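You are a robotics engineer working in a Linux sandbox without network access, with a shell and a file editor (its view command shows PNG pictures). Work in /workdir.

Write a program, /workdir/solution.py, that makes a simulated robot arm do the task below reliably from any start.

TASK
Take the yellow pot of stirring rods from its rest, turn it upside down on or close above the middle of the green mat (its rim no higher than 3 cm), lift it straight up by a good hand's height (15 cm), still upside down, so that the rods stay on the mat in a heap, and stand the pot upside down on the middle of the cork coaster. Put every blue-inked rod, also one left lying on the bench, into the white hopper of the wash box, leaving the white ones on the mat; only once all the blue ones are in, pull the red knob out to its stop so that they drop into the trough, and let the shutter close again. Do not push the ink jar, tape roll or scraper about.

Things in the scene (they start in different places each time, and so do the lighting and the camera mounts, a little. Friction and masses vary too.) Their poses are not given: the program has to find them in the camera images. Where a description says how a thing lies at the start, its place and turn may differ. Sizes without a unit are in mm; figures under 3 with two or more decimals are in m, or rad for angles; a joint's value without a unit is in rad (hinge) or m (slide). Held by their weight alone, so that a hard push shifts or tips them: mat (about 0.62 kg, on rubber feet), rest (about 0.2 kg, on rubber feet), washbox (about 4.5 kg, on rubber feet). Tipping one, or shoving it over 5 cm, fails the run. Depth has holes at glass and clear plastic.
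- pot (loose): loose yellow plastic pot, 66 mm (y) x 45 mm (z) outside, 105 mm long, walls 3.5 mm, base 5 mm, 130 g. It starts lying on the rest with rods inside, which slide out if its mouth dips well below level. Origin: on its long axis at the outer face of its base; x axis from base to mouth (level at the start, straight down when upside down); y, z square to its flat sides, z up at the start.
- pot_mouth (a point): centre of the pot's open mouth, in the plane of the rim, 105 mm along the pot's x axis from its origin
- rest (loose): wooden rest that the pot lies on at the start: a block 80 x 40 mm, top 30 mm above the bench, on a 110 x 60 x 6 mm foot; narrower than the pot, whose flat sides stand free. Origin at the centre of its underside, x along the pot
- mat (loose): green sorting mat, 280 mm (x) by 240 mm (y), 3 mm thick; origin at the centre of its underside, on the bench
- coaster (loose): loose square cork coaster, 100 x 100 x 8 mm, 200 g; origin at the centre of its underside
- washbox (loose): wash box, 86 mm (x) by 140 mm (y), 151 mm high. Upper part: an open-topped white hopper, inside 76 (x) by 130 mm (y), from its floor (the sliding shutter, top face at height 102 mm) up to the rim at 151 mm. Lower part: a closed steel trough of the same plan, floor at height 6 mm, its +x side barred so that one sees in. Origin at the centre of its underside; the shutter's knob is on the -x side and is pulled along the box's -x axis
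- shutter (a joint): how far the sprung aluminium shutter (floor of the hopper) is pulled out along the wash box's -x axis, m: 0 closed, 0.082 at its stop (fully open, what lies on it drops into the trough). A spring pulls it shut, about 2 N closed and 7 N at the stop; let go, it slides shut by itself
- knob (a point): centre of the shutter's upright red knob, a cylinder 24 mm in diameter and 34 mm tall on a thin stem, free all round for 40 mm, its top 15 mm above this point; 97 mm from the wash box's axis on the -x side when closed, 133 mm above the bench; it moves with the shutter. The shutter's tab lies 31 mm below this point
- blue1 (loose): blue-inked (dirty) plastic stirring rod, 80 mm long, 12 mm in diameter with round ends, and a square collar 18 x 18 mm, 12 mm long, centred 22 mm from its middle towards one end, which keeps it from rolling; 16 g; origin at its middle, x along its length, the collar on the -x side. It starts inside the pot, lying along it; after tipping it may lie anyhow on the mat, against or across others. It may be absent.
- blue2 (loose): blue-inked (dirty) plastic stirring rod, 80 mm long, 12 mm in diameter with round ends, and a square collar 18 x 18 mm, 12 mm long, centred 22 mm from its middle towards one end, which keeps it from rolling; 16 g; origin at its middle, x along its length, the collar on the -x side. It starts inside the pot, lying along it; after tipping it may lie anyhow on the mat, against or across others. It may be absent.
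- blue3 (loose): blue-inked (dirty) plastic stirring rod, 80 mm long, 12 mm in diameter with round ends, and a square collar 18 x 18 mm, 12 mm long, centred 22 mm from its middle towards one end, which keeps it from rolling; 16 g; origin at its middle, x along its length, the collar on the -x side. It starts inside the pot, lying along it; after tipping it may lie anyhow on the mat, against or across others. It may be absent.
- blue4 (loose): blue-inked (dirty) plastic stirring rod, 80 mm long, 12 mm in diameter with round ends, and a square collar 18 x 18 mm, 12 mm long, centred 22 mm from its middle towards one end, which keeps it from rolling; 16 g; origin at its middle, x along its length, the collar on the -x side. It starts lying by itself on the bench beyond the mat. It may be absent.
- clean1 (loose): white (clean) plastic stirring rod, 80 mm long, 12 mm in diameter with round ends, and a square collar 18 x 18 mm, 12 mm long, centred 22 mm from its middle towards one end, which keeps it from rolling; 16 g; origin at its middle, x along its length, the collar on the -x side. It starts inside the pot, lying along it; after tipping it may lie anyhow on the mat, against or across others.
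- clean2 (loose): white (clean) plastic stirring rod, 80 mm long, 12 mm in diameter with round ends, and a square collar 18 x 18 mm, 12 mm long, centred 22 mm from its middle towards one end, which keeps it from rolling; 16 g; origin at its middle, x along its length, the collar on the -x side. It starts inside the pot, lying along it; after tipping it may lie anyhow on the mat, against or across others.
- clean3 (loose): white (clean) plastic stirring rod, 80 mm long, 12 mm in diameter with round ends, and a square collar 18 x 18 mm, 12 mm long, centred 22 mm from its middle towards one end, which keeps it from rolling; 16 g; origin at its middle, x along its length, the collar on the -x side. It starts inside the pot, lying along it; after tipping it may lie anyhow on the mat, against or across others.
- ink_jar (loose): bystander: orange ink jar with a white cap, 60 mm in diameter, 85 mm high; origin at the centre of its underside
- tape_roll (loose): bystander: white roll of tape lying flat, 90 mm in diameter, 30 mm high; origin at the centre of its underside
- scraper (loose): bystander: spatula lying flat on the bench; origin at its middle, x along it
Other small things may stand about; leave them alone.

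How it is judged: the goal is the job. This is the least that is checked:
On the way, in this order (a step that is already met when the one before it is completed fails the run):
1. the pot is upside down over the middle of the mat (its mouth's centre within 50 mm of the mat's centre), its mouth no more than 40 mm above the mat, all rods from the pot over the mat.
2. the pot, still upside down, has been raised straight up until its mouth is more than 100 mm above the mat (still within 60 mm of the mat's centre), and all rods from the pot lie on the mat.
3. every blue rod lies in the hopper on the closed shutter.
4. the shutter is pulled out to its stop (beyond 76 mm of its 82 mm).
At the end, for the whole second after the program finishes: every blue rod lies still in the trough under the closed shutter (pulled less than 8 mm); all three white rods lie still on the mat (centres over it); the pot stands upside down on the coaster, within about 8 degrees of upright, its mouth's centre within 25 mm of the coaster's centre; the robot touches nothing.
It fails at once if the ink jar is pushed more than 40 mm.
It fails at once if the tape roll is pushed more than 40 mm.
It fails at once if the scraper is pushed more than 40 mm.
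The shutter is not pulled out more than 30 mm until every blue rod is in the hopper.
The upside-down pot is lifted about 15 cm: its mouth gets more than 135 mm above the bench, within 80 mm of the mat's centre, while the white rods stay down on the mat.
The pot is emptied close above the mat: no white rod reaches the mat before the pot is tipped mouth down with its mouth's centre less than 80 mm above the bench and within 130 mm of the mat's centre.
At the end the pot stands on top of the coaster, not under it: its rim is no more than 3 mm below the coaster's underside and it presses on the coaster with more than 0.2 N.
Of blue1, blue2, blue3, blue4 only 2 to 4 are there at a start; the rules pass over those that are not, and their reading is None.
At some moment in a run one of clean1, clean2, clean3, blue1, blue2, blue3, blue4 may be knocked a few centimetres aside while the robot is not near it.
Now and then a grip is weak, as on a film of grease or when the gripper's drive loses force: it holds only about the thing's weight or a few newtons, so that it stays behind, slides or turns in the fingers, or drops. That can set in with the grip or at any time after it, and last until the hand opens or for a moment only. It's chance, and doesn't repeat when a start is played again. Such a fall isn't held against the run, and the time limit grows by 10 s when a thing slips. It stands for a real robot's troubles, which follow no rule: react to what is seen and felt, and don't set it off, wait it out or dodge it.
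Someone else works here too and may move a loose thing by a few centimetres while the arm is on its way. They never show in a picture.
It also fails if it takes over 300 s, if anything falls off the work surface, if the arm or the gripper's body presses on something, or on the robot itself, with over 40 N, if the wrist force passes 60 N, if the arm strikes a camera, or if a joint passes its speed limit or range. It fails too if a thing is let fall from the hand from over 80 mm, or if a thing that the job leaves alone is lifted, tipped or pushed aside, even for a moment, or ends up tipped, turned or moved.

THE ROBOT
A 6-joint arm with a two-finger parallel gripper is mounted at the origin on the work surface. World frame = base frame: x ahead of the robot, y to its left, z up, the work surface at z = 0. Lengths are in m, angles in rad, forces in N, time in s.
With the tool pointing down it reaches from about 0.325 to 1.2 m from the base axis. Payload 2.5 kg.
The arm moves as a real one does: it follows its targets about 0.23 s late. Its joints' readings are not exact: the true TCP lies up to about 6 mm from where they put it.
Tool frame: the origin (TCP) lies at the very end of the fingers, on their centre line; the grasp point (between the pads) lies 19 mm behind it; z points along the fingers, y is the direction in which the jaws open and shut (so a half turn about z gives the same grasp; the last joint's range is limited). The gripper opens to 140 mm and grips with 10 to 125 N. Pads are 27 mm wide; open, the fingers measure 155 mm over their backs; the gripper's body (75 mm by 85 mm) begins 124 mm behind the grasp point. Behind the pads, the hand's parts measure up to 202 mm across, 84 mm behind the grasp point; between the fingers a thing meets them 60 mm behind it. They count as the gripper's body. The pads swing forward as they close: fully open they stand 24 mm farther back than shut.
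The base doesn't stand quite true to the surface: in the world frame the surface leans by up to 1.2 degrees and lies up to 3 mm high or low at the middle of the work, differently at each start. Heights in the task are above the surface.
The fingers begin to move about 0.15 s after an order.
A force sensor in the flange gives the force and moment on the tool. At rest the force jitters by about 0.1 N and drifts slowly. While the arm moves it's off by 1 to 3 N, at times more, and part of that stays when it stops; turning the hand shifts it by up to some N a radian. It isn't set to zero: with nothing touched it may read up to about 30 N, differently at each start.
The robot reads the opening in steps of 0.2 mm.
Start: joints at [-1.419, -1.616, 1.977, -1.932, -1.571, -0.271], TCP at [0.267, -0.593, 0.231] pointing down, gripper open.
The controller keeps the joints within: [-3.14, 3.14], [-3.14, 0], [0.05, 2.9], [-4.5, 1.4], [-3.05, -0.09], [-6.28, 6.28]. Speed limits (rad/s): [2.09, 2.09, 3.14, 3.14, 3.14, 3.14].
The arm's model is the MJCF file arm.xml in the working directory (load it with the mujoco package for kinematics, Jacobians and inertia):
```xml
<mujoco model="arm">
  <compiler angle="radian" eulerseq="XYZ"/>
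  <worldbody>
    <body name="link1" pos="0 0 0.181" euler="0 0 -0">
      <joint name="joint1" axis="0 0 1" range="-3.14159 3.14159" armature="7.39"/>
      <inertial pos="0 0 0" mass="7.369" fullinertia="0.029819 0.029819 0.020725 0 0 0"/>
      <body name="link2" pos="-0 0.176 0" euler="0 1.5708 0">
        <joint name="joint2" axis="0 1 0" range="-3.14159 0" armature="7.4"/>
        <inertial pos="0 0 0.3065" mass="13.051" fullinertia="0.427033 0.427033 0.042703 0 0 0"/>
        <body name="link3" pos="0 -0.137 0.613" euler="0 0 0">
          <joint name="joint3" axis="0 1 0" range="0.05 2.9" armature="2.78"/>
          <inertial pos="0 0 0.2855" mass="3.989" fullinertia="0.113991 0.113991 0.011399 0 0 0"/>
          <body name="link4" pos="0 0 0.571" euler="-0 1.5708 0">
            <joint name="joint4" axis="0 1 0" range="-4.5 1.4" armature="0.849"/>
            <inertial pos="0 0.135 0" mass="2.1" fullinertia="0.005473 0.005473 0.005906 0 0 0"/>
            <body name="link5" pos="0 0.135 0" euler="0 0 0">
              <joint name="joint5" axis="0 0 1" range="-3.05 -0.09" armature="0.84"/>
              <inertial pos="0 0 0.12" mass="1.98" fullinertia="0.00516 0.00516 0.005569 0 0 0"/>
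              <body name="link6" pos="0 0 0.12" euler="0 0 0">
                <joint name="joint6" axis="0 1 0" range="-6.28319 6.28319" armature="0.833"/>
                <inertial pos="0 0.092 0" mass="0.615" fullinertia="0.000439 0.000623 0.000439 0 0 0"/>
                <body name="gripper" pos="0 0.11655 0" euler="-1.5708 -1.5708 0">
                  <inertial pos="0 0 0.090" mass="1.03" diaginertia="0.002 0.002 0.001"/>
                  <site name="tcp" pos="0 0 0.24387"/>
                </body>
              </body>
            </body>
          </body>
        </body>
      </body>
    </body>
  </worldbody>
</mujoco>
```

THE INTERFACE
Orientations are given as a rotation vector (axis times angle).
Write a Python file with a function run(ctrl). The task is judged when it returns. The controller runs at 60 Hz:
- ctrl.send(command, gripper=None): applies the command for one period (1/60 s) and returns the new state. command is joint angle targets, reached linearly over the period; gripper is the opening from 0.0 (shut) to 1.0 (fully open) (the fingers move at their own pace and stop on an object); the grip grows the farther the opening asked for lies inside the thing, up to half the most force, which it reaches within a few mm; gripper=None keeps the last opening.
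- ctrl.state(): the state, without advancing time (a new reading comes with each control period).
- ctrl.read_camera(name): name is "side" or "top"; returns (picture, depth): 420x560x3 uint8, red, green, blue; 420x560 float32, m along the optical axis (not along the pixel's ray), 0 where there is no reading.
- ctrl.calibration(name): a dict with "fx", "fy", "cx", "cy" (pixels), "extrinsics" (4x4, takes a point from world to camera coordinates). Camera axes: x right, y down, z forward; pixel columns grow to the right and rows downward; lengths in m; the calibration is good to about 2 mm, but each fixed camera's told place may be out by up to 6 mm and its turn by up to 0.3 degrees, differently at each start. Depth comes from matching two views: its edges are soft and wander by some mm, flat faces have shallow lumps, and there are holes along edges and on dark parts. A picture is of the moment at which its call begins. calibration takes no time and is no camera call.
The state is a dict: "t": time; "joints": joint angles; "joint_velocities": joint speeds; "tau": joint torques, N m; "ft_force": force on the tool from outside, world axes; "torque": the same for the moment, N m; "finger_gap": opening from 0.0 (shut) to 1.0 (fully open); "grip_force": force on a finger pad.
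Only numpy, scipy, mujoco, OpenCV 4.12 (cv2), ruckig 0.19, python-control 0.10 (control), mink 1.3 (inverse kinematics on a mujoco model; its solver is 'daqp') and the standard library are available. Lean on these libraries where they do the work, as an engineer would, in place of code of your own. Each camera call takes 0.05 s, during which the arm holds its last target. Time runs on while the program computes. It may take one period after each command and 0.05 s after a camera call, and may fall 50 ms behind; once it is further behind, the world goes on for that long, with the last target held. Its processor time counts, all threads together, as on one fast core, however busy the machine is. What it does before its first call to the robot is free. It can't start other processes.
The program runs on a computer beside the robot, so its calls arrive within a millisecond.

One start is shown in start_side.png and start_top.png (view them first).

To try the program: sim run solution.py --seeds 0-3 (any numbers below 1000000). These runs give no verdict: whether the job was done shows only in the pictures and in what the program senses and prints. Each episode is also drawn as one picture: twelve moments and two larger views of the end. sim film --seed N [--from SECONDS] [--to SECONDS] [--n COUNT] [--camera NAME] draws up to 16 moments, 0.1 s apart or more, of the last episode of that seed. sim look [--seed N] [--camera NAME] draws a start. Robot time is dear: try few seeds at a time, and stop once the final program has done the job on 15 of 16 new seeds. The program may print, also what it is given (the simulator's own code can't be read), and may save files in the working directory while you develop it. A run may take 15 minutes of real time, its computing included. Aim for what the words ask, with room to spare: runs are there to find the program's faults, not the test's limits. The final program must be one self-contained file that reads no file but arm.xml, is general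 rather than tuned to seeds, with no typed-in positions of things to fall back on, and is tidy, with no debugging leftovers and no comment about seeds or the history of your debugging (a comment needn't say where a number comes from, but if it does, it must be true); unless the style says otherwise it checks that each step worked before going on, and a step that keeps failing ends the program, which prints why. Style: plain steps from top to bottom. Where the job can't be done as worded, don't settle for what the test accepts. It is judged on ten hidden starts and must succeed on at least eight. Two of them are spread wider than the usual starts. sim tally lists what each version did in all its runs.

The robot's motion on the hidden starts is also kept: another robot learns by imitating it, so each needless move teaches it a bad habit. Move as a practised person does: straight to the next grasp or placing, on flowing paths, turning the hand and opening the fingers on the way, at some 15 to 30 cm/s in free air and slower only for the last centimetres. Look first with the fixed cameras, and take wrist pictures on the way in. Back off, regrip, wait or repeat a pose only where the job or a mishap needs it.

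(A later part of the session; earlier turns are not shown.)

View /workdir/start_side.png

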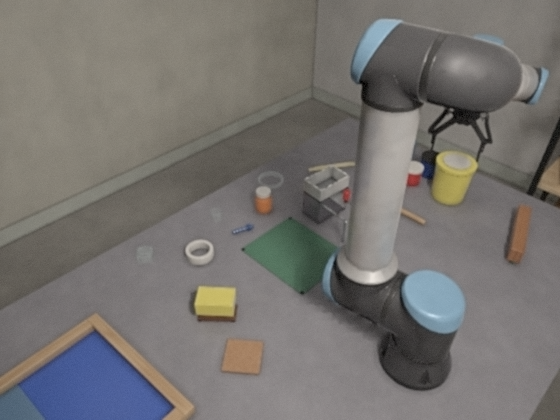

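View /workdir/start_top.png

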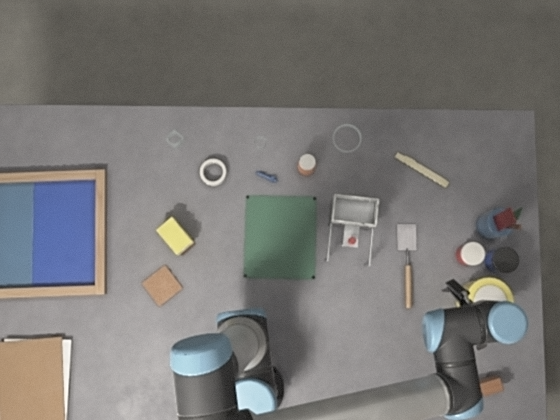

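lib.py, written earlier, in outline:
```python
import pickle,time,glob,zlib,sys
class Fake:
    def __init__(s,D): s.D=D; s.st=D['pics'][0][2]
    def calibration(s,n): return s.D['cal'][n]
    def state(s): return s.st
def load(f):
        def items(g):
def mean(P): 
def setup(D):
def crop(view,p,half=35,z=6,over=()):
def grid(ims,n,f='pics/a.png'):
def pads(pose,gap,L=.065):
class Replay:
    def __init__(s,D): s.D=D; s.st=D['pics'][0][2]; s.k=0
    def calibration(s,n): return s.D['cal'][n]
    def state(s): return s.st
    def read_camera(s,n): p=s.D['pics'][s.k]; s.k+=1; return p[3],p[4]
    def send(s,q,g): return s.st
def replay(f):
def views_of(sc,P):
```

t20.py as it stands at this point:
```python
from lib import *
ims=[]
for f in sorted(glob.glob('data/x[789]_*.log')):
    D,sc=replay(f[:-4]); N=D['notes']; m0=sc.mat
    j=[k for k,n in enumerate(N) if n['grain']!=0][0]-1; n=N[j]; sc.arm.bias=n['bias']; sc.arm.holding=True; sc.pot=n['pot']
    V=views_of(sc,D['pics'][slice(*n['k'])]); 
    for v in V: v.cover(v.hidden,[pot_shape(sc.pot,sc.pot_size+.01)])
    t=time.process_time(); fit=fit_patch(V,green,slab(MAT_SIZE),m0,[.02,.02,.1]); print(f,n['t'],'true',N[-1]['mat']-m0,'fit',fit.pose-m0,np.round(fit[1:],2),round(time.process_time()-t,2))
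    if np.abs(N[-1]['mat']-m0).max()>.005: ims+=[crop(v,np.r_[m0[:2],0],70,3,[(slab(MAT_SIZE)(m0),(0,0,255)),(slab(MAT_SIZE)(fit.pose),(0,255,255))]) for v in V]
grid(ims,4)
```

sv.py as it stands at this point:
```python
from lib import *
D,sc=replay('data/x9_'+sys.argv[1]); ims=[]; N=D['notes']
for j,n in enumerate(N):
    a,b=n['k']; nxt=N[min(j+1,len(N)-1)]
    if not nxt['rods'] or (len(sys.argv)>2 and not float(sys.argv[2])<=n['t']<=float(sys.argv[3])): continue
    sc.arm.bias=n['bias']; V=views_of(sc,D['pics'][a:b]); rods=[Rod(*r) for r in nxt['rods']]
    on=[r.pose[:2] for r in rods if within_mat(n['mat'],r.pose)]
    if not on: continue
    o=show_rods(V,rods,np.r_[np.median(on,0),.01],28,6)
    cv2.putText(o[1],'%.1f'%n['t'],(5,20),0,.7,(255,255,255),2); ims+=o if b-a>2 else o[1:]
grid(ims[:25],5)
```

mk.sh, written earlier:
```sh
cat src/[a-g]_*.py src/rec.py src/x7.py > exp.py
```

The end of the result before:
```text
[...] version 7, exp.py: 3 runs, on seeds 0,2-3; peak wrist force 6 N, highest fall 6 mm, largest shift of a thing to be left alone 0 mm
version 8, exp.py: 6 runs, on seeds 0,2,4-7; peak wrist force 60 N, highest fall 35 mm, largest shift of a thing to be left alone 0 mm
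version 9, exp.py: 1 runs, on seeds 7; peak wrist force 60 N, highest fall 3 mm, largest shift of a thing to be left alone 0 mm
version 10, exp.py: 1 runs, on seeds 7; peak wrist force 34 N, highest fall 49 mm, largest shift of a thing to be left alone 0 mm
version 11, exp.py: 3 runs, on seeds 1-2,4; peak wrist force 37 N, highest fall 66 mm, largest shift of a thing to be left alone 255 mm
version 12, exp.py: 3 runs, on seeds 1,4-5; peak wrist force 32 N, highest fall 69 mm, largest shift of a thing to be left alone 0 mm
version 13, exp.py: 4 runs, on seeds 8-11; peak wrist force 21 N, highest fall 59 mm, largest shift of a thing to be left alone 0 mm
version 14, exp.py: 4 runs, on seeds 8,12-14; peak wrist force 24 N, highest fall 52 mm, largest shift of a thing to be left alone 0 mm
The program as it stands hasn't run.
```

```bash
cd /workdir && sed -n 268,312p src/b_cam.py; cat fp.py; cat src/rec.py src/x7.py; cat mk.sh; python fp.py 22595 10425; ls pics | tail -20; grep -n 'lowered\|tipping at' last.txt
```

View /workdir/pics/film_50_14.png

```text
def find_fingertips(view, doubt):
    """How far the dark fingertips are seen from their expected place, in pixels, and the weight of that reading.

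    `doubt` is the covariance of the expected place.
    """
    seen_as = along_fingers(view.pose, -0.003)  # the fingers look this much shorter than they feel
    shapes = [view.camera.project(shape) for shape in hand_shapes(seen_as, view.gap)]
    edge, outward = [], []
    for k, pad in enumerate(shapes[:2]):
        tip, root = pad[1::2], pad[::2]
        lines = [(tip[i], tip[i] + 0.5 * (root[i] - tip[i])) for i in range(4)]
        lines += [(tip[i], tip[j]) for i, j in ((0, 1), (1, 3), (3, 2), (2, 0))]
        points = np.concatenate([np.linspace(a, b, 2 + int(np.linalg.norm(b - a)))[1:] for a, b in lines])
        distances, normals = hull_distances(points, pad)
        keep = (distances.max(0) > -0.02) & view.shows(points, view.behind_arm)
        for other in shapes[:k] + shapes[k + 1:]:
            keep &= outside_by(points, other) > 1.0
        edge.append(points[keep])
        outward.append(normals[distances.argmax(0)[keep]])
    edge, outward = np.concatenate(edge), np.concatenate(outward)
    if len(edge) < 15:
        return np.zeros(2), np.zeros((2, 2))

    def contrast(shifts):
        light, dark = (view.sample(edge + shifts[:, None] + side * outward).mean(2) for side in (0.9, -0.9))
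        return np.tanh((light - dark) / 0.5) * np.clip((0.8 - dark) / 0.25, 0, 1)

    shift = np.zeros(2)
    for step in (0.5, 0.1):
        shifts = shift + step * np.array(list(itertools.product(range(-9, 10), repeat=2)))
        scores = contrast(shifts)
        unlikely = np.einsum("ni,ij,nj->n", shifts, np.linalg.inv(doubt + 0.3 * np.eye(2)), shifts)
        best = (scores.sum(1) - 0.01 * unlikely ** 2).argmax()
        shift = shifts[best]
    if scores[best].mean() < 0.15 or unlikely[best] > 12:
        return np.zeros(2), np.zeros((2, 2))
    return shift, 0.5 * (outward.T * np.clip(scores[best], 0, 1)) @ outward


def find_washbox(views, guess, reach, swing, between=lambda: None):
    """Pose of the wash box: the thin bright rim of the hopper is searched for around a guess."""
    box = np.array([[-1, -1, 0], [1, -1, 0], [1, 1, 0], [-1, 1, 0]]) * [0.0405, 0.0675, 0] + HOPPER_RIM * UP
    rim = np.concatenate([np.linspace(a, b, 12, endpoint=False) for a, b in zip(box, np.roll(box, -1, axis=0))])
    ridges = []
    for view in views:
from lib import *
import matplotlib; matplotlib.use('Agg'); import matplotlib.pyplot as plt
fs=sys.argv[1:]; fig,ax=plt.subplots(3*len(fs),1,figsize=(19,6*len(fs)))
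for j,f in enumerate(fs):
    D,sc=replay('data/x9_'+f); L=D['log']; T=np.array([s['t'] for s,_,_ in L]); F=np.array([s['ft_force'] for s,_,_ in L]); F-=F[0]
    P=[]
    for s,_,_ in L: sc.arm.state=s; sc.arm.order=P[-1] if P else sc.arm.order; P.append(sc.arm.pose)
    P=np.array(P); a=ax[3*j:]
    a[0].plot(T,F); a[0].set_title(f); a[1].plot(T,[s['grip_force'] for s,_,_ in L],T,[s['finger_gap']*140 for s,_,_ in L]); a[1].set_ylim(0,100)
    a[2].plot(T,P[:,2],T[1:],np.linalg.norm(np.diff(P[:,:3],axis=0),axis=1)/np.diff(T)); a[2].set_ylim(0,.45)
    for b in a[:3]: b.grid(); b.set_xlim(0,T[-1])
plt.tight_layout(); plt.savefig('pics/a.png',dpi=95)

import pickle as _pk
class Rec:
    def __init__(s,c,name='x9'):
        s.c=c; s.n=0; cal={n:c.calibration(n) for n in ('top','side')}
        s.key='%d'%(abs(cal['top']['extrinsics'][0,0])*1e6); s.base=f'/workdir/data/{name}_{s.key}'
        s.f=open(s.base+'.log','wb',buffering=0); _pk.dump(('cal',cal),s.f); print('key',s.key)
    def send(s,q,g=None):
        st=s.c.send(q,g); s.f.write(_pk.dumps(('log',(st,np.array(q),g)))); return st
    def state(s): return s.c.state()
    def calibration(s,n): return s.c.calibration(n)
    def note(s,d): s.f.write(_pk.dumps(('notes',d)))
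    def read_camera(s,n):
        st=s.c.state(); p=s.c.read_camera(n)
        if s.n%50==0: s.p=open(s.base+'.p%d'%(s.n//50),'wb',buffering=0)
        s.p.write(_pk.dumps((n,'',st,p[0],(np.minimum(p[1],6)*10000).astype(np.uint16) if n=='top' or s.n<4 else np.zeros((1,1),np.uint16)))); s.n+=1; return p

_run=run
def run(ctrl):
    np.set_printoptions(precision=4,suppress=True,linewidth=200,legacy='1.25')
    r=Rec(ctrl); look=Scene.look
    def l(s,frames=1):
        k=r.n; v=look(s,frames); r.note(dict(k=(k,r.n),t=s.arm.state['t'],bias=s.arm.bias,mat=s.mat,washbox=s.washbox,pot=s.pot,rods=[tuple(x) for x in s.rods],holding=s.arm.holding,grain=s.grain)); return v
    Scene.look=l
    _run(r)
cat src/[a-g]_*.py src/rec.py src/x7.py > exp.py
part_13_7.png
part_14_0.png
part_15_2.png
part_16_4.png
part_17_5.png
part_18_6.png
part_19_7.png
part_1_1.png
part_20_7.png
part_21_7.png
part_22_4.png
part_23_4.png
part_2_3.png
part_3_3.png
part_4_1.png
part_5_7.png
part_6_7.png
part_7_7.png
part_8_7.png
part_9_7.png
9:    tipping at 8.8917 [ 0.5974 -0.0353  0.0852]
11:    lowered 0.031407429784051
43:    tipping at 8.8667 [ 0.4934 -0.0134  3.0441]
45:    lowered 0.027885887690906448
88:    tipping at 8.3833 [ 0.4881 -0.0122  3.0708]
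90:    lowered 0.030961797557894848
133:    tipping at 8.5917 [ 0.4164 -0.0633  0.1118]
135:    lowered 0.032547239562943656
```

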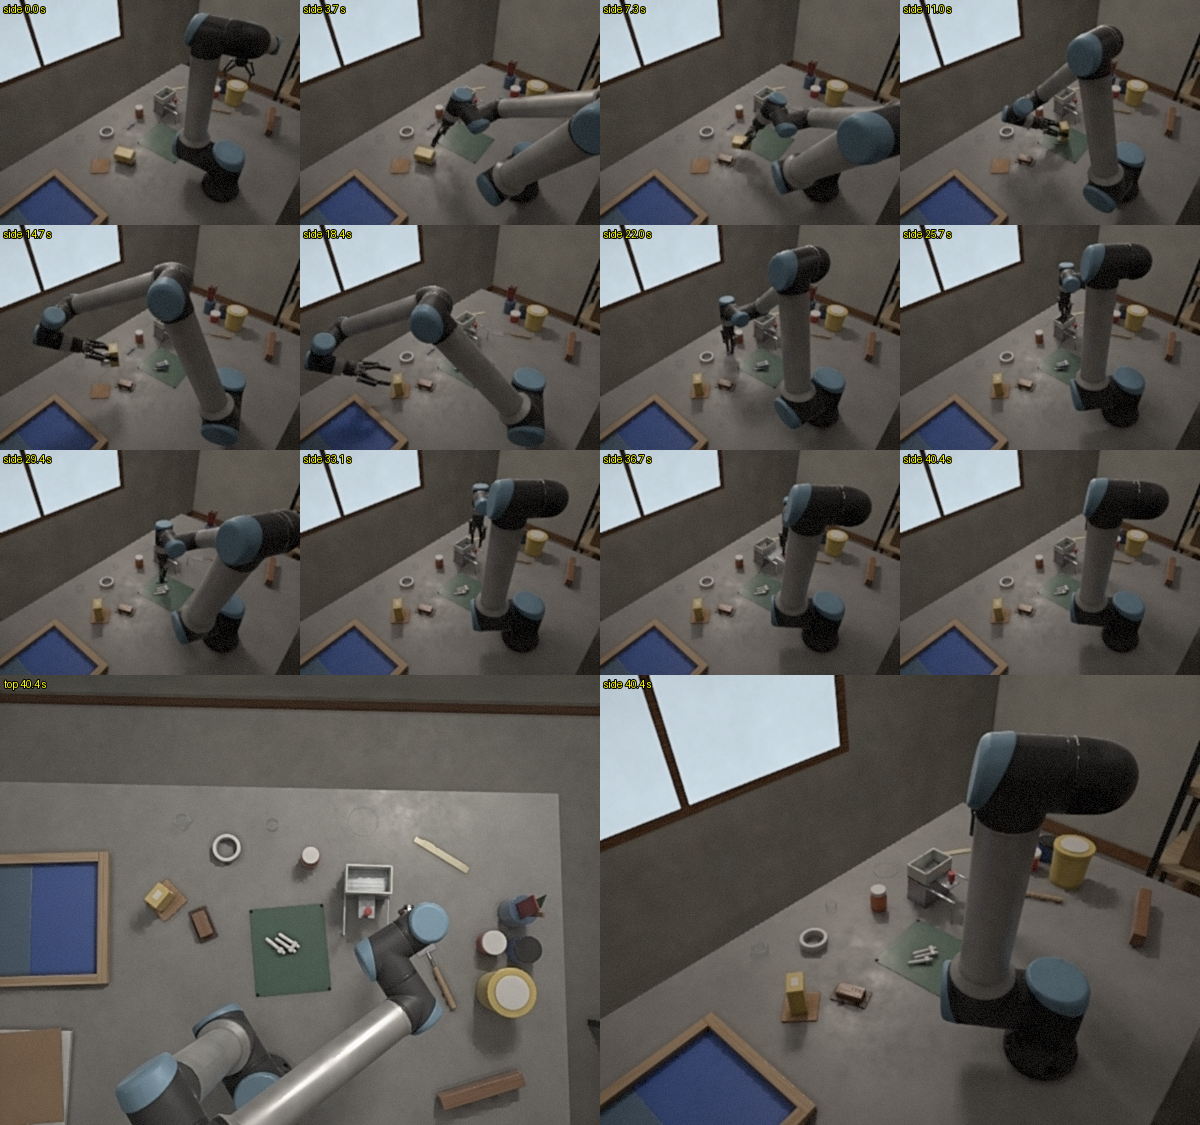

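```bash
cd /workdir && cat > t20.py <<'E'
from lib import *
import matplotlib; matplotlib.use('Agg'); import matplotlib.pyplot as plt
fs=sys.argv[1:]; fig,ax=plt.subplots(2,len(fs),figsize=(19,9))
for j,f in enumerate(fs):
    D,sc=replay('data/x9_'+f); L=D['log']; T=np.array([s['t'] for s,_,_ in L]); F=np.array([s['ft_force'] for s,_,_ in L])
    P=[]
    for s,_,_ in L: sc.arm.state=s; sc.arm.order=P[-1] if P else sc.arm.order; P.append(sc.arm.pose)
    P=np.array(P); k=(T>9.5)&(T<13.5)
    ax[0,j].plot(T[k],F[k]-F[k][0]); ax[1,j].plot(T[k],P[k,2]); ax[0,j].grid(); ax[1,j].grid(); ax[1,j].set_ylim(0.06,0.12)
plt.tight_layout(); plt.savefig('pics/a.png',dpi=85)
E
python t20.py 22971 3799 10425 22595
```

View /workdir/pics/a.png

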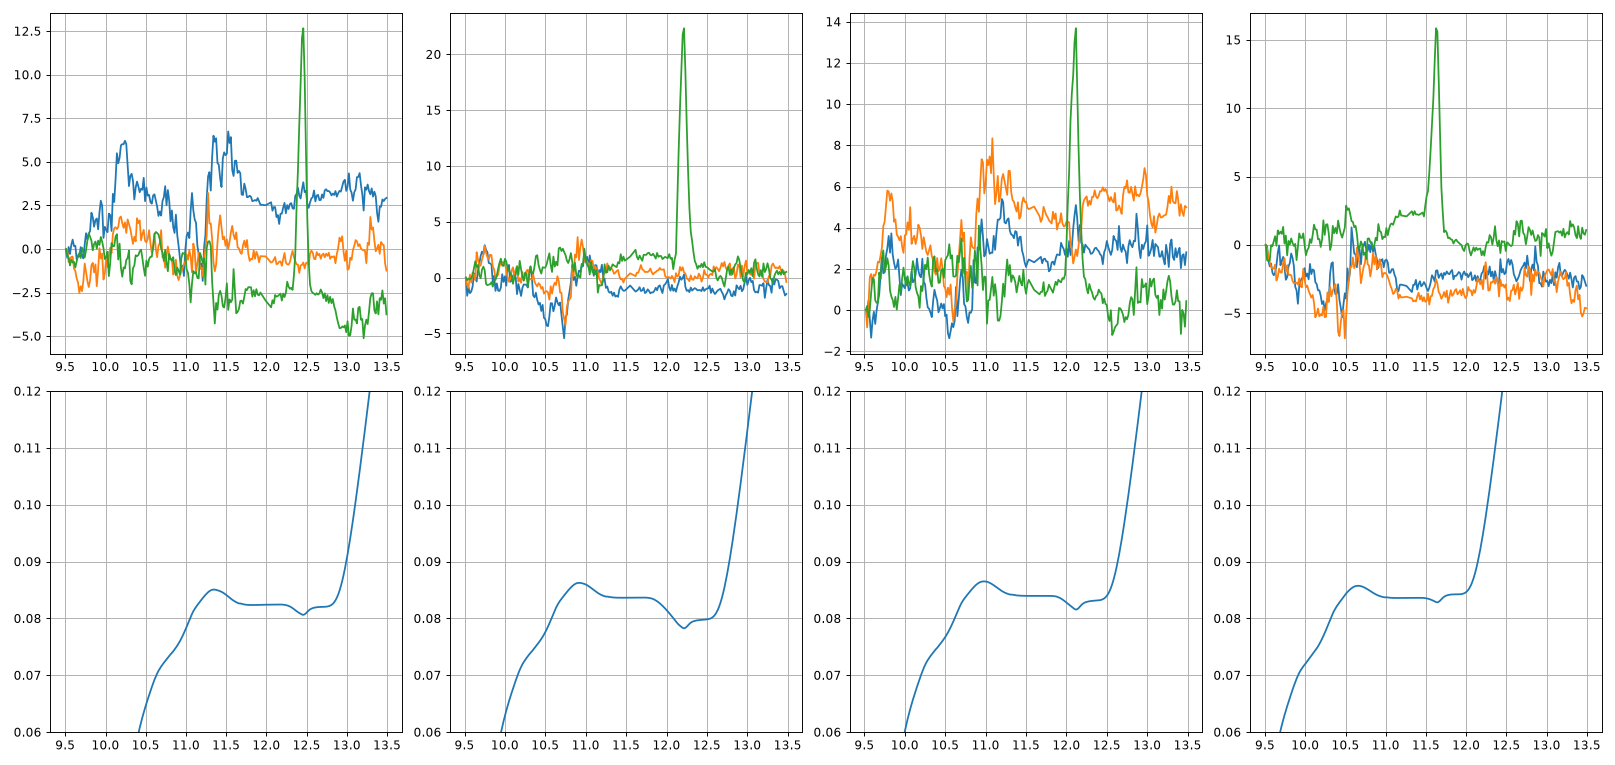

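```bash
cd /workdir && cat lib.py | head -60; cat > t21.py <<'E'
from lib import *
import matplotlib; matplotlib.use('Agg'); import matplotlib.pyplot as plt
fs=sys.argv[1:]; fig,ax=plt.subplots(2,len(fs),figsize=(20,7))
for j,f in enumerate(fs):
    D,sc=replay('data/x9_'+f)
    for n in D['notes']:
        r=[Rod(*x) for x in n['rods'] if within_mat(n['mat'],x[1])]
        if len(r)>=3: break
    for rod in r:
        b=(rod_balls(rod.pose)-[*n['mat'][:2],0.003])@turn(n['grain'])
        for p,R in zip(b,BALL_RADII):
            for a,k in ((ax[0,j],2),(ax[1,j],1)): a.add_patch(plt.Circle((p[0]*1e3,p[k]*1e3),R*1e3,color='b' if rod.colour else 'gray',alpha=.3))
    ax[0,j].set_xlim(-90,70); ax[0,j].set_ylim(0,50); ax[1,j].set_xlim(-90,70); ax[1,j].set_ylim(-60,60)
    for a in ax[:,j]: a.set_aspect(1); a.grid(); a.axvline(-2.5,c='r'); a.axvline(42.5,c='r')
plt.tight_layout(); plt.savefig('pics/a.png',dpi=90)
E
python t21.py 22971 3799 10425 22595 26899 24230 5909
```

View /workdir/pics/a.png

```text
import pickle,time,glob,zlib,sys
exec(''.join(open(f).read() for f in sorted(glob.glob('/workdir/src/[a-g]_*.py'))))
np.set_printoptions(precision=4,suppress=True,linewidth=200)
class Fake:
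    def __init__(s,D): s.D=D; s.st=D['pics'][0][2]
    def calibration(s,n): return s.D['cal'][n]
    def state(s): return s.st
def load(f):
    if f.endswith('.pkl'): D=pickle.load(open(f,'rb'))
    else:
        def items(g):
            h=open(g,'rb')
            while True:
                try: yield pickle.load(h)
                except Exception: return
        D=dict(log=[],notes=[],pics=[])
        for k,v in items(f+'.log'):
            if k=='cal': D[k]=v
            else: D[k].append(v)
        for g in sorted(glob.glob(f+'.p[0-9]')): D['pics']+=list(items(g))
    D['pics']=[(n,tag,st,rgb,(d if d.size>1 else np.zeros((420,560),np.uint16)).astype(np.float32)/(10000 if d.dtype==np.uint16 else 1)) for n,tag,st,rgb,d in D['pics']]
    return D
def mean(P): 
    n=sum((p[4]>0).astype(np.float32) for p in P); return np.mean([p[3] for p in P],0).astype(np.float32), sum(p[4] for p in P)/np.maximum(n,1)
def setup(D):
    c=Fake(D); cams=[Camera(c,n) for n in ('top','side')]
    ex=[mean([p for p in D['pics'][:4] if p[0]==n]) for n in ('top','side')]
    fr=level_cameras(cams,ex); arm=Arm(c,*fr); top,side=[View(k,*e,arm) for k,e in zip(cams,ex)]
    mat=align_cameras(top,side,find_slab(top,green,MAT_SIZE,0,'mat'))
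    return cams,arm,mat,[View(k,*e,arm) for k,e in zip(cams,ex)]
def crop(view,p,half=35,z=6,over=()):
    c=view.camera.project(p); o=np.round(c).astype(int)-half
    im=np.clip(view.rgb*125,0,255).astype(np.uint8)[...,::-1]
    im=cv2.warpAffine(im,np.array([[z,0,-(o[0]-.5)*z-.5],[0,z,-(o[1]-.5)*z-.5]]),(2*half*z,2*half*z),flags=cv2.INTER_CUBIC)
    for pts,col in over:
        q=((view.camera.project(pts)-o+.5)*z-.5)
        cv2.polylines(im,[np.round(cv2.convexHull(q.astype(np.float32))*16).astype(np.int32)],True,col,1,cv2.LINE_AA,4)
    return im
def grid(ims,n,f='pics/a.png'):
    ims=list(ims)+[np.zeros_like(ims[0])]*(-len(ims)%n); cv2.imwrite(f,np.vstack([np.hstack(ims[i:i+n]) for i in range(0,len(ims),n)]))
def pads(pose,gap,L=.065):
    back=.1-np.sqrt(.01-(gap/2*.93)**2)
    return [(corners(np.array([.027,.0075,L]))+[0,s*(gap/2+.00375),-L/2-back])@hand_axes(pose).T+pose[:3] for s in (-1,1)]
class Replay:
    def __init__(s,D): s.D=D; s.st=D['pics'][0][2]; s.k=0
    def calibration(s,n): return s.D['cal'][n]
    def state(s): return s.st
    def read_camera(s,n): p=s.D['pics'][s.k]; s.k+=1; return p[3],p[4]
    def send(s,q,g): return s.st
def replay(f):
    D=load(f); sc=Scene(Replay(D)); sc.arm.keep_moving=lambda:None; return D,sc
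def views_of(sc,P):
    V=[]
    for c in sc.cameras:
        Q=[p for p in P if p[0]==c.name]; sc.arm.state=Q[0][2]; V.append(View(c,*mean(Q),sc.arm))
    return V
def show_rods(V,rods,c,half=27,z=6):
    o=[]
    for v in V:
        im=crop(v,c,half,z); org=np.round(v.camera.project(c)).astype(int)-half; px=lambda p:tuple(np.round((v.camera.project(p)-org+.5)*z-.5).astype(int).tolist())
```

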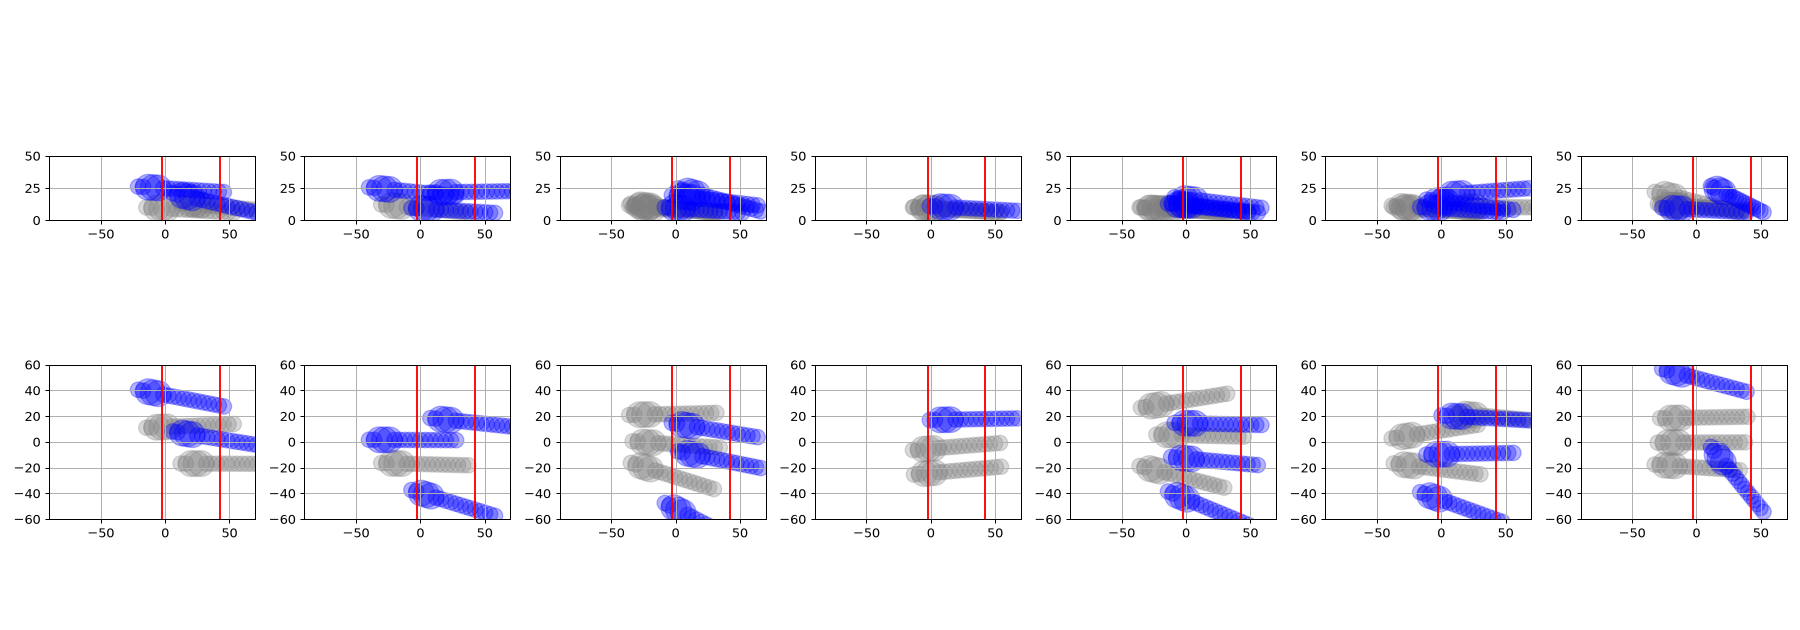

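```bash
cd /workdir && ls tip*.py; cat tip11.py; echo ------; cat tip8.py; echo -----; cat tip10.py; nproc
```

```text
tip.py
tip10.py
tip11.py
tip2.py
tip3.py
tip4.py
tip5.py
tip6.py
tip7.py
tip8.py
tip9.py
from tip10 import *
from tip import pts
X=np.array([-35,-35,-39,-56,-82,-98]); Z=[27,16,11,22,30,32]; D=[0,22.5,40,43,45,50]
V={'now33':S([*X,-70,-20],Z+[33,33],D+[70,90]),
'R2':S([*X-8,-85,-28,20],Z+[35,35,32],D+[62,78,90]),
'R3':S([*X,-78,-24,20],Z+[35,35,32],D+[62,78,90]),
'R4':S([*X-8,-85,-28,20],Z+[32,32,30],D+[62,78,90]),
}
def under(r,x):
    h=0
    for rod in r['rods']:
        P,R=pts(rod); d=np.maximum(abs(P[:,0]-x)-.0225,abs(P[:,1])-.033); k=(d<.004)&(d>-.0075); h=max(h,(P[:,2]+R)[k].max(initial=0))
    return h
if __name__=='__main__':
  with Pool(4) as p:
    for k,v in V.items():
        report(p,v,k,200); R=p.map(episode,[(s,v,(.27,.3)) for s in range(60)]); print('   rim can go to',np.percentile([under(r,v[0][-1]) for r in R],[50,75,90,100]).round(3),'x',np.mean([r['x'] for r in R]).round(3),'F',np.max([r['F'] for r in R]).round())
------
import numpy as np, mujoco, sys
from multiprocessing import Pool
from tip import build,clear,sm
from tip2 import prof
from scipy.signal import lfilter,bilinear
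from scipy.interpolate import PchipInterpolator as PI
lag=lambda x:x[0]+lfilter(*bilinear([1],[.0855**2,2*1.04*.0855,1],1000),x-x[0],axis=0)
def episode(a):
    seed,(xs,zs,ds,L,w),fix=a
    r=np.random.default_rng(seed); n=r.choice([4,5,6],p=[.2,.4,.4]); mp=r.uniform(*MP); mm=max(mp,r.uniform(*MM)); dz=r.uniform(-.003,.003); x0=r.uniform(-.054,-.046)
    if fix: mp,mm=fix
    m=build(n,mp,mm); m.dof_frictionloss[6]=.4; m.geom_solref[:]=SOL; m.geom_solref[1:6]=(.005,1);m.geom_priority[0:6]=1; m.geom_friction[6:,0]=r.uniform(.4,.9); d=mujoco.MjData(m)
    s=lag(np.r_[np.zeros(100),prof(L,w,7.),np.full(500,L)])/L; K=np.linspace(0,1,len(xs)); th=np.radians(PI(K,ds)(s))
    X=np.c_[PI(K,xs)(s),PI(K,zs)(s)+.0225*np.cos(th)+dz,th]; n1=len(X)
    X=np.r_[X,X[-1]+lag(np.r_[prof(.13,.12,.9),np.full(400,.13)])[:,None]*[0,1,0]]
    Q=np.c_[np.cos(X[:,2]/2),0*X[:,0],np.sin(X[:,2]/2),0*X[:,0]]; Pp=np.c_[X[:,0],0*X[:,0],X[:,1]]
    d.qpos[:3]=Pp[0]; sl=[0,1,2]+list(3+r.permutation(3))
    for i in range(n):
        j=sl[i]; d.qpos[8+7*i:11+7*i]=d.qpos[:3]+[x0+r.uniform(-.002,.002),(j%3-1)*.0195,-.0098+.0187*(j//3)]
    hist=[];c=np.zeros(6)
    for k in range(len(X)):
        d.mocap_pos[0]=Pp[k]; d.mocap_quat[0]=Q[k]; mujoco.mj_step(m,d)
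        if k%10==0 and k<n1+300:
            f=0
            for i in np.nonzero(d.contact.geom1==0)[0]: mujoco.mj_contactForce(m,d,i,c); f+=c[0]
            hist.append(f)
        if k==n1:
            up=(abs(d.xmat[4:,6])>.6).sum()
            if up==0 and abs(d.qvel[7:].reshape(-1,6)[:,:3]).max()<.01: break
    H=np.convolve(hist,np.ones(6)/6,'same')
    P=d.qpos[8:].reshape(-1,7); rods=[(p[:3].copy(),d.xmat[4+i].reshape(3,3)[:,0].copy()) for i,p in enumerate(P)]
    left=list(rods); hard=0
    while len(left)>3:
        cl=[clear(i,left) for i in range(3,len(left))]; hard+=max(cl)<.002; left.pop(3+int(np.argmax(cl)))
    return dict(F=H.max(),up=up,tw=np.degrees(abs(d.qpos[7])),rods=rods,far=max(np.linalg.norm(x[0][:2]) for x in rods),hard=hard,x=np.mean([x[0][0] for x in rods]),Q=P.copy(),mp=mp,touch=np.degrees(X[10*np.argmax(np.array(hist)>0),2]),high=max(x[0][2] for x in rods))
MP=(.2,.36); MM=(.2,.45); SOL=(.005,.8)
def now():
    K=np.linspace(0,90,19)
    return (-.068+.058*sm((K-36)/50), .008+.02*(1-sm(K/33))+.026*sm((K-40)/42),K,np.pi/2,1.7)
def report(p,st,name,N=120):
    R=p.map(episode,[(s+5000,st,None) for s in range(N)]); g=lambda k:np.array([r[k] for r in R])
    print(name,'top %.3f'%np.median([max((x[0]-.022*x[1])[2] for x in r['rods']) for r in R]),'up %.2f F>8 %.2f F>35 %.2f tw>7 %.2f tw>18 %.2f far>.09 %.2f >.12 %.3f hard %.2f x %.3f+-%.3f stuck %d touch %.0f/%.0f'%((g('up')>0).mean(),(g('F')>8).mean(),(g('F')>35).mean(),(g('tw')>7).mean(),(g('tw')>18).mean(),(g('far')>.09).mean(),(g('far')>.12).mean(),(g('hard')>0).mean(),g('x').mean(),g('x').std(),(g('high')>.06).sum(),g('touch').min(),np.median(g('touch'))),flush=True)
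-----
from tip8 import *
import tip8
def S(x,z,d,w=1.75): return (np.array(x)/1000,np.array(z)/1000,np.array(d,float),np.radians(22.5*(len(x)-1)),w)
V={
'A':S([-15,-15,-18,-28,-52,-72,-50,-10],[27,16,11,24,34,36,33,32],[0,22.5,41,45,48,54,72,90]),
'B':S([-10,-10,-12,-22,-48,-70,-48,-12],[27,16,11,22,30,32,32,32],[0,22.5,41,45,48,54,72,90]),
'C':S([-10,-10,-12,-22,-48,-70,-48,-12],[27,18,14,26,30,30,30,30],[0,22.5,41,45,48,54,72,90]),
'D':S([-10,-10,-14,-40,-68,-50,-12],[27,16,13,28,34,33,32],[0,22.5,41,46,52,70,90]),
'E':S([-10,-10,-12,-22,-48,-70,-48,-12],[27,16,11,24,34,38,34,32],[0,22.5,44,51,54,58,73,90]),
'F':S([0,0,-5,-22,-50,-72,-55,-22],[27,16,11,22,30,30,28,26],[0,22.5,40,43,45,50,70,90]),
'G':S([-10,-10,-12,-22,-48,-70,-48,-12],[27,16,11,22,30,32,32,32],[0,22.5,41,45,48,54,72,90],1.4),
}
if __name__=='__main__':
  with Pool(4) as p:
    for k,v in V.items(): report(p,v,k,240)
4
```

```bash
cd /workdir && sed -n 1,30p tip.py; cat > tip12.py <<'E'
from tip10 import *
from tip import pts
from tip11 import under
X=np.array([-45,-45,-49,-66,-92,-108]); Z=[27,16,11,22,30,32]; D=[0,22.5,40,43,45,50]
V={'cur':S([*X,-86,-28,20],Z+[34,34,32],D+[62,78,90],1.7),
'back20':S([*X-20,-100,-34,20],Z+[34,34,32],D+[62,78,90],1.7),
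'back20_48':S([*X-20,-100,-34,20],[27,16,11,23,32,34,35,34,32],[0,22.5,43.5,48,50,54,64,78,90],1.7),
'back15_50':S([*X-15,-96,-30,22],[27,16,12,25,34,36,36,34,32],[0,22.5,44,51,53,56,65,79,90],1.7),
}
if __name__=='__main__':
  with Pool(4) as p:
    for k,v in V.items():
        report(p,v,k,240); R=p.map(episode,[(s,v,(.27,.3)) for s in range(60)]); print('   rim can go to',np.percentile([under(r,v[0][-1]) for r in R],[50,75,90,100]).round(3),'x',np.mean([r['x'] for r in R]).round(3),'F',np.max([r['F'] for r in R]).round(),'touch',np.percentile([r['touch'] for r in R],[0,10,50]).round(1))
E
time python tip12.py
```

```text
import numpy as np, mujoco, sys
from multiprocessing import Pool
def build(n,mp,mm):
    rods=''.join(f'<body name="r{i}"><freejoint/><geom type="capsule" size=".006" fromto="-.034 0 0 .034 0 0" mass=".012" friction="{mp}"/><geom type="box" size=".006 .009 .009" pos="-.022 0 0" mass=".004" friction="{mp}"/></body>' for i in range(n))
    W=f'friction="{mp}" mass=".026" type="box"'
    return mujoco.MjModel.from_xml_string(f'''<mujoco><option timestep=".001" cone="elliptic" impratio="5" integrator="implicitfast"/><default><geom solref=".005 1" solimp=".95 .99 .001"/></default><worldbody>
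<geom type="plane" size="1 1 1" friction="{mm}"/>
<body name="m" mocap="true"/>
<body name="pot"><freejoint/><inertial pos="-.05 0 0" mass="2" diaginertia=".05 .05 .05"/><body name="p2"><joint axis="0 1 0" pos="-.068 0 0" frictionloss=".45" solimpfriction=".999 .9999 .001" solreffriction=".003 1" armature="1e-4"/><geom {W} size=".0025 .033 .0225" pos="-.1025 0 0"/><geom {W} size=".0525 .033 .00175" pos="-.0525 0 .02075"/><geom {W} size=".0525 .033 .00175" pos="-.0525 0 -.02075"/><geom {W} size=".0525 .00175 .0225" pos="-.0525 .03125 0"/><geom {W} size=".0525 .00175 .0225" pos="-.0525 -.03125 0"/></body></body>
{rods}</worldbody><equality><weld body1="m" body2="pot" solref=".005 1"/></equality></mujoco>''')
def sm(s): s=np.clip(s,0,1); return s*s*(3-2*s)
def episode(a):
    seed,(lip,end,fwd,T,a0,a1,vl)=a
    r=np.random.default_rng(seed); n=r.integers(5,7); mp=r.uniform(.2,.55); mm=r.uniform(.4,1.)
    m=build(n,mp,mm); d=mujoco.MjData(m)
    def pose(t):
        th=(np.pi/2)*sm((t-.3)/T)
        u=sm((np.degrees(th)-a0)/(a1-a0))
        z=lip+(end-lip)*sm(th/(np.pi/2))+.0225*np.cos(th)
        z+=np.clip((t-.3-T-.5)*vl,0,.15)
        return np.array([fwd*(u-1),z,th])
    x=pose(0); v=np.zeros(3)
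    def setm(x): d.mocap_pos[0]=[x[0],0,x[1]]; d.mocap_quat[0]=[np.cos(x[2]/2),0,np.sin(x[2]/2),0]
    setm(x); d.qpos[:3]=d.mocap_pos[0]; d.qpos[3:7]=d.mocap_quat[0]
    R=np.zeros(9); mujoco.mju_quat2Mat(R,d.qpos[3:7]); R=R.reshape(3,3)
    mode=seed%3
    for i in range(n):
        d.qpos[7+7*i:10+7*i]=d.qpos[:3]+R@[-.057+r.uniform(-.002,.004),(i%3-1)*.0195,-.0098+.0187*(i//3)]
        fl=[i%2,r.integers(2),(i//3)][mode]
        q=np.zeros(4); mujoco.mju_mulQuat(q,d.qpos[3:7],np.array([0.,0,0,1] if fl else [1.,0,0,0])); d.qpos[10+7*i:14+7*i]=q
cur top 0.017 up 0.00 F>8 0.01 F>35 0.00 tw>7 0.00 tw>18 0.00 far>.09 0.00 >.12 0.000 hard 0.37 x -0.023+-0.014 stuck 0 touch 33/37
   rim can go to [0.019 0.028 0.031 0.033] x -0.018 F 14.0 touch [35.1 35.9 36.6]
back20 top 0.017 up 0.00 F>8 0.01 F>35 0.00 tw>7 0.00 tw>18 0.00 far>.09 0.11 >.12 0.000 hard 0.33 x -0.043+-0.015 stuck 0 touch 33/37
   rim can go to [0.019 0.022 0.027 0.032] x -0.037 F 47.0 touch [35.1 35.9 36.6]
back20_48 top 0.017 up 0.01 F>8 0.02 F>35 0.00 tw>7 0.01 tw>18 0.00 far>.09 0.24 >.12 0.000 hard 0.42 x -0.052+-0.013 stuck 0 touch 34/39
   rim can go to [0.013 0.016 0.02  0.04 ] x -0.05 F 31.0 touch [37.3 38.2 39.1]
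back15_50 top 0.017 up 0.00 F>8 0.00 F>35 0.00 tw>7 0.00 tw>18 0.00 far>.09 0.09 >.12 0.000 hard 0.42 x -0.044+-0.015 stuck 0 touch 34/39
   rim can go to [0.014 0.018 0.019 0.025] x -0.038 F 16.0 touch [38.1 38.1 39. ]

real	0m45.976s
user	2m54.983s
sys	0m0.236s
```

```bash
cd /workdir && cat > tip12.py <<'E'
from tip10 import *
from tip import pts
from tip11 import under
import tip8
X=np.array([-45,-45,-49,-66,-92,-108]); Z=[27,16,11,22,30,32]; D=[0,22.5,40,43,45,50]
V={'cur':S([*X,-86,-28,20],Z+[34,34,32],D+[62,78,90],1.7),
'back20':S([*X-20,-102,-40,20],Z+[35,35,32],D+[62,78,90],1.7),
'back20_46':S([*X-20,-102,-40,20],[27,16,11,23,31,33,35,35,32],[0,22.5,42.5,46,48,52,63,78,90],1.7),
}
if __name__=='__main__':
  tip8.MP=(.12,.25); tip8.MM=(.12,.3)
  with Pool(4) as p:
    for k,v in V.items():
        report(p,v,k,240); R=p.map(episode,[(s,v,(.2,.2)) for s in range(100)]); print('   rim can go to',np.percentile([under(r,v[0][-1]) for r in R],[50,75,90,100]).round(3),'x',np.mean([r['x'] for r in R]).round(3),'F',np.max([r['F'] for r in R]).round(),'touch',np.percentile([r['touch'] for r in R],[0,10,50]).round(1))
E
time python tip12.py; cat t19.py; grep -n 'rods ' last.txt | tail -12; python sv.py 22595
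```

View /workdir/pics/a.png

```text
cur top 0.018 up 0.00 F>8 0.07 F>35 0.00 tw>7 0.01 tw>18 0.00 far>.09 0.03 >.12 0.000 hard 0.50 x 0.004+-0.022 stuck 0 touch 29/34
   rim can go to [0.023 0.029 0.033 0.038] x 0.005 F 52.0 touch [32.7 32.7 33.5]
back20 top 0.018 up 0.00 F>8 0.10 F>35 0.00 tw>7 0.01 tw>18 0.00 far>.09 0.01 >.12 0.000 hard 0.48 x -0.017+-0.023 stuck 0 touch 29/34
   rim can go to [0.019 0.028 0.031 0.036] x -0.015 F 38.0 touch [32.7 32.7 33.5]
back20_46 top 0.017 up 0.00 F>8 0.07 F>35 0.00 tw>7 0.01 tw>18 0.00 far>.09 0.05 >.12 0.000 hard 0.57 x -0.025+-0.024 stuck 0 touch 30/35
   rim can go to [0.018 0.023 0.03  0.036] x -0.023 F 391.0 touch [34.  34.9 35. ]
from lib import *
ims=[]
for f,ts in (('22971',(24.8,67.0,77.6)),('24230',(25.5,33.3))):
    D,sc=replay('data/x9_'+f); N=D['notes']; print([n['mat'].round(4) for n in N[:9]])
    for t in ts:
        j=np.argmin([abs(n['t']-t) for n in N]); n=N[j]; sc.arm.bias=n['bias']; sc.arm.holding=n['holding']; sc.mat=N[j+1]['mat']; sc.pot=n['pot']; sc.grain=n['grain']
        V=views_of(sc,D['pics'][slice(*n['k'])]); F=RodFinder(sc,V); rods=[Rod(*r) for r in N[j+1]['rods']]; c=np.r_[sc.mat[:2],0]; h,z=(66,3) if f=='22971' else (33,6)
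        ims+=show_rods(V,rods,c,h,z)
        for v,rv in zip(V,F.views): v.rgb=np.dstack([rv.maps[0],rv.free*.2,rv.maps[1]]).astype(np.float32)*2; ims.append(crop(v,c,h,z,[(slab(MAT_SIZE)(sc.mat),(0,255,255))]))
grid(ims,4)
95:    rods 19.4 blue 4 white 3 misfit 160
101:    rods 25.9 blue 3 white 3 misfit 121
106:    rods 32.1 blue 2 white 3 misfit 92
111:    rods 39.7 blue 1 white 3 misfit 164
116:    rods 46.0 blue 0 white 3 misfit 38
117:    4 blue rods put into the hopper, 3 white ones seen on the mat
122:    rods 53.9 blue 0 white 3 misfit 42
140:    rods 18.7 blue 2 white 2 misfit 270
146:    rods 25.0 blue 1 white 2 misfit 281
151:    rods 31.2 blue 0 white 3 misfit 177
152:    2 blue rods put into the hopper, 3 white ones seen on the mat
157:    rods 39.0 blue 0 white 3 misfit 184

real	0m42.986s
user	2m41.697s
sys	0m0.217s
```

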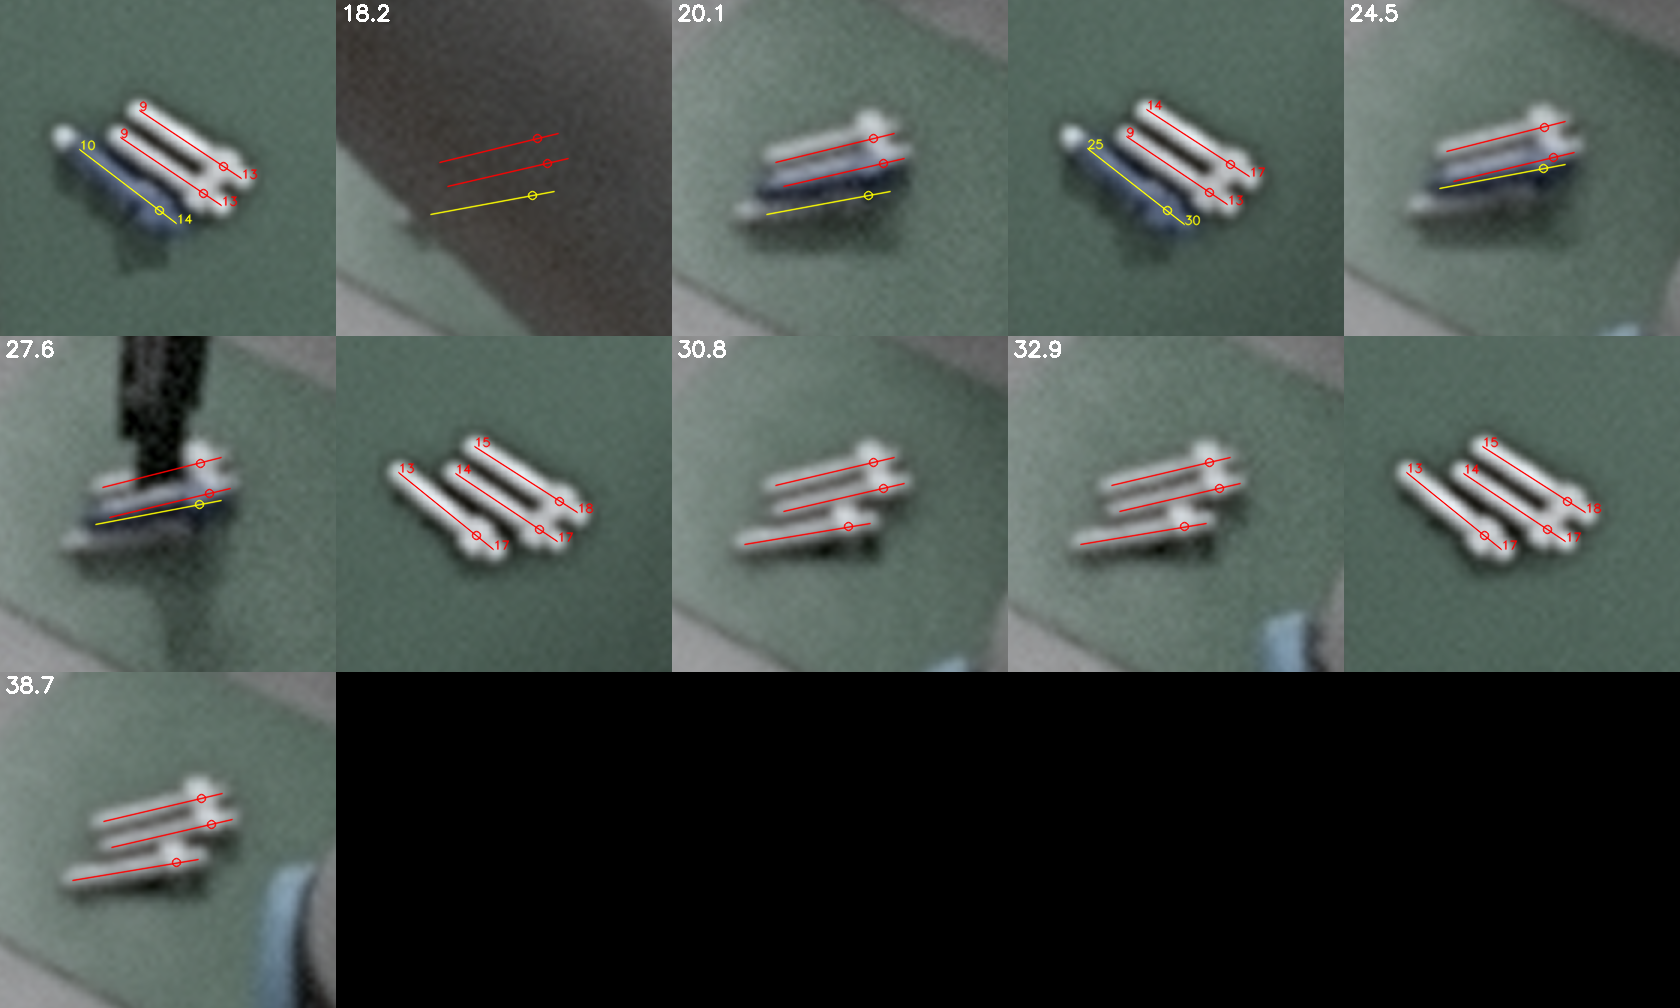

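```bash
cd /workdir && ls data | sed 's/\..*//' | sort -u | tr '\n' ' '; cat > t22.py <<'E'
from lib import *
seen=set()
for f in sorted(set(g.rsplit('.',1)[0] if not g.endswith('.pkl') else g for g in glob.glob('data/*'))):
    key=f.split('_')[-1].split('.')[0]
    if key in seen: continue
    try: D,sc=replay(f)
    except Exception as e: continue
    seen.add(key)
    print(key,'pot',sc.pot[:2].round(2),'yaw %.0f rel %.0f'%(np.degrees(sc.pot[3]),np.degrees(sc.pot[3]-np.arctan2(sc.pot[1],sc.pot[0]))),'label',shows_label(sc.views,sc.pot,-1),shows_label(sc.views,sc.pot,1),'mat',sc.mat.round(2),'box',sc.washbox.round(2),'coaster',sc.coaster[:2].round(2))
E
python t22.py
```

```text
heaps old_rods s0 s1 s2 s3 s4 s5 s6 s7 x4_14462 x4_20054 x4_23350 x4_7326 x6_11845 x6_12693 x6_14462 x6_16112 x6_29729 x6_7326 x7_11845 x7_14462 x7_20054 x7_29729 x8_11845 x8_16112 x8_20054 x9_10425 x9_22595 x9_22971 x9_24230 x9_26899 x9_3799 x9_5909 14462 pot [0.54 0.21] yaw 14 rel -7 label 1 0 mat [ 0.46 -0.11  3.02] box [ 0.51 -0.34 -0.07] coaster [0.35 0.32]
20054 pot [0.5 0.3] yaw 45 rel 14 label 0 0 mat [ 0.58 -0.07  0.13] box [ 0.55 -0.33 -0.08] coaster [0.37 0.36]
23350 pot [0.52 0.22] yaw 16 rel -7 label 1 0 mat [0.49 0.   0.03] box [ 0.6  -0.36 -0.17] coaster [0.51 0.4 ]
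7326 pot [0.52 0.32] yaw 57 rel 26 label 0 0 mat [0.5  0.11 2.99] box [ 0.51 -0.25 -0.03] coaster [0.35 0.37]
11845 pot [0.57 0.38] yaw 31 rel -2 label 0 0 mat [ 0.41 -0.07  3.01] box [ 0.62 -0.23 -0.07] coaster [0.42 0.28]
12693 pot [0.54 0.31] yaw 31 rel 1 label 0 0 mat [0.45 0.05 3.11] box [ 0.59 -0.34 -0.35] coaster [0.66 0.23]
16112 pot [0.4  0.35] yaw 27 rel -14 label 0 0 mat [0.42 0.11 3.07] box [ 0.52 -0.3  -0.33] coaster [0.68 0.21]
29729 pot [0.56 0.31] yaw 49 rel 20 label 0 0 mat [0.47 0.05 3.06] box [ 0.52 -0.19 -0.21] coaster [0.41 0.3 ]
10425 pot [0.55 0.25] yaw 20 rel -5 label 1 0 mat [0.5  0.02 3.07] box [ 0.52 -0.31  0.03] coaster [0.4  0.24]
22595 pot [0.49 0.22] yaw 23 rel -1 label 0 0 mat [ 0.42 -0.06  0.11] box [ 0.63 -0.3  -0.01] coaster [0.57 0.34]
22971 pot [0.55 0.31] yaw 29 rel -0 label 0 0 mat [ 0.59 -0.05  0.08] box [ 0.54 -0.34 -0.16] coaster [0.59 0.18]
24230 pot [0.58 0.24] yaw 41 rel 18 label 0 0 mat [0.42 0.03 3.03] box [ 0.53 -0.32 -0.26] coaster [0.44 0.29]
26899 pot [0.51 0.24] yaw 45 rel 20 label 0 0 mat [ 0.57 -0.06  0.08] box [ 0.61 -0.31 -0.24] coaster [0.6  0.37]
3799 pot [0.63 0.27] yaw 26 rel 3 label 1 0 mat [ 0.49 -0.01  3.04] box [ 0.57 -0.39  0.  ] coaster [0.36 0.26]
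5909 pot [0.52 0.21] yaw 12 rel -9 label 1 0 mat [ 0.57 -0.06  3.  ] box [ 0.52 -0.4  -0.17] coaster [0.58 0.33]
```

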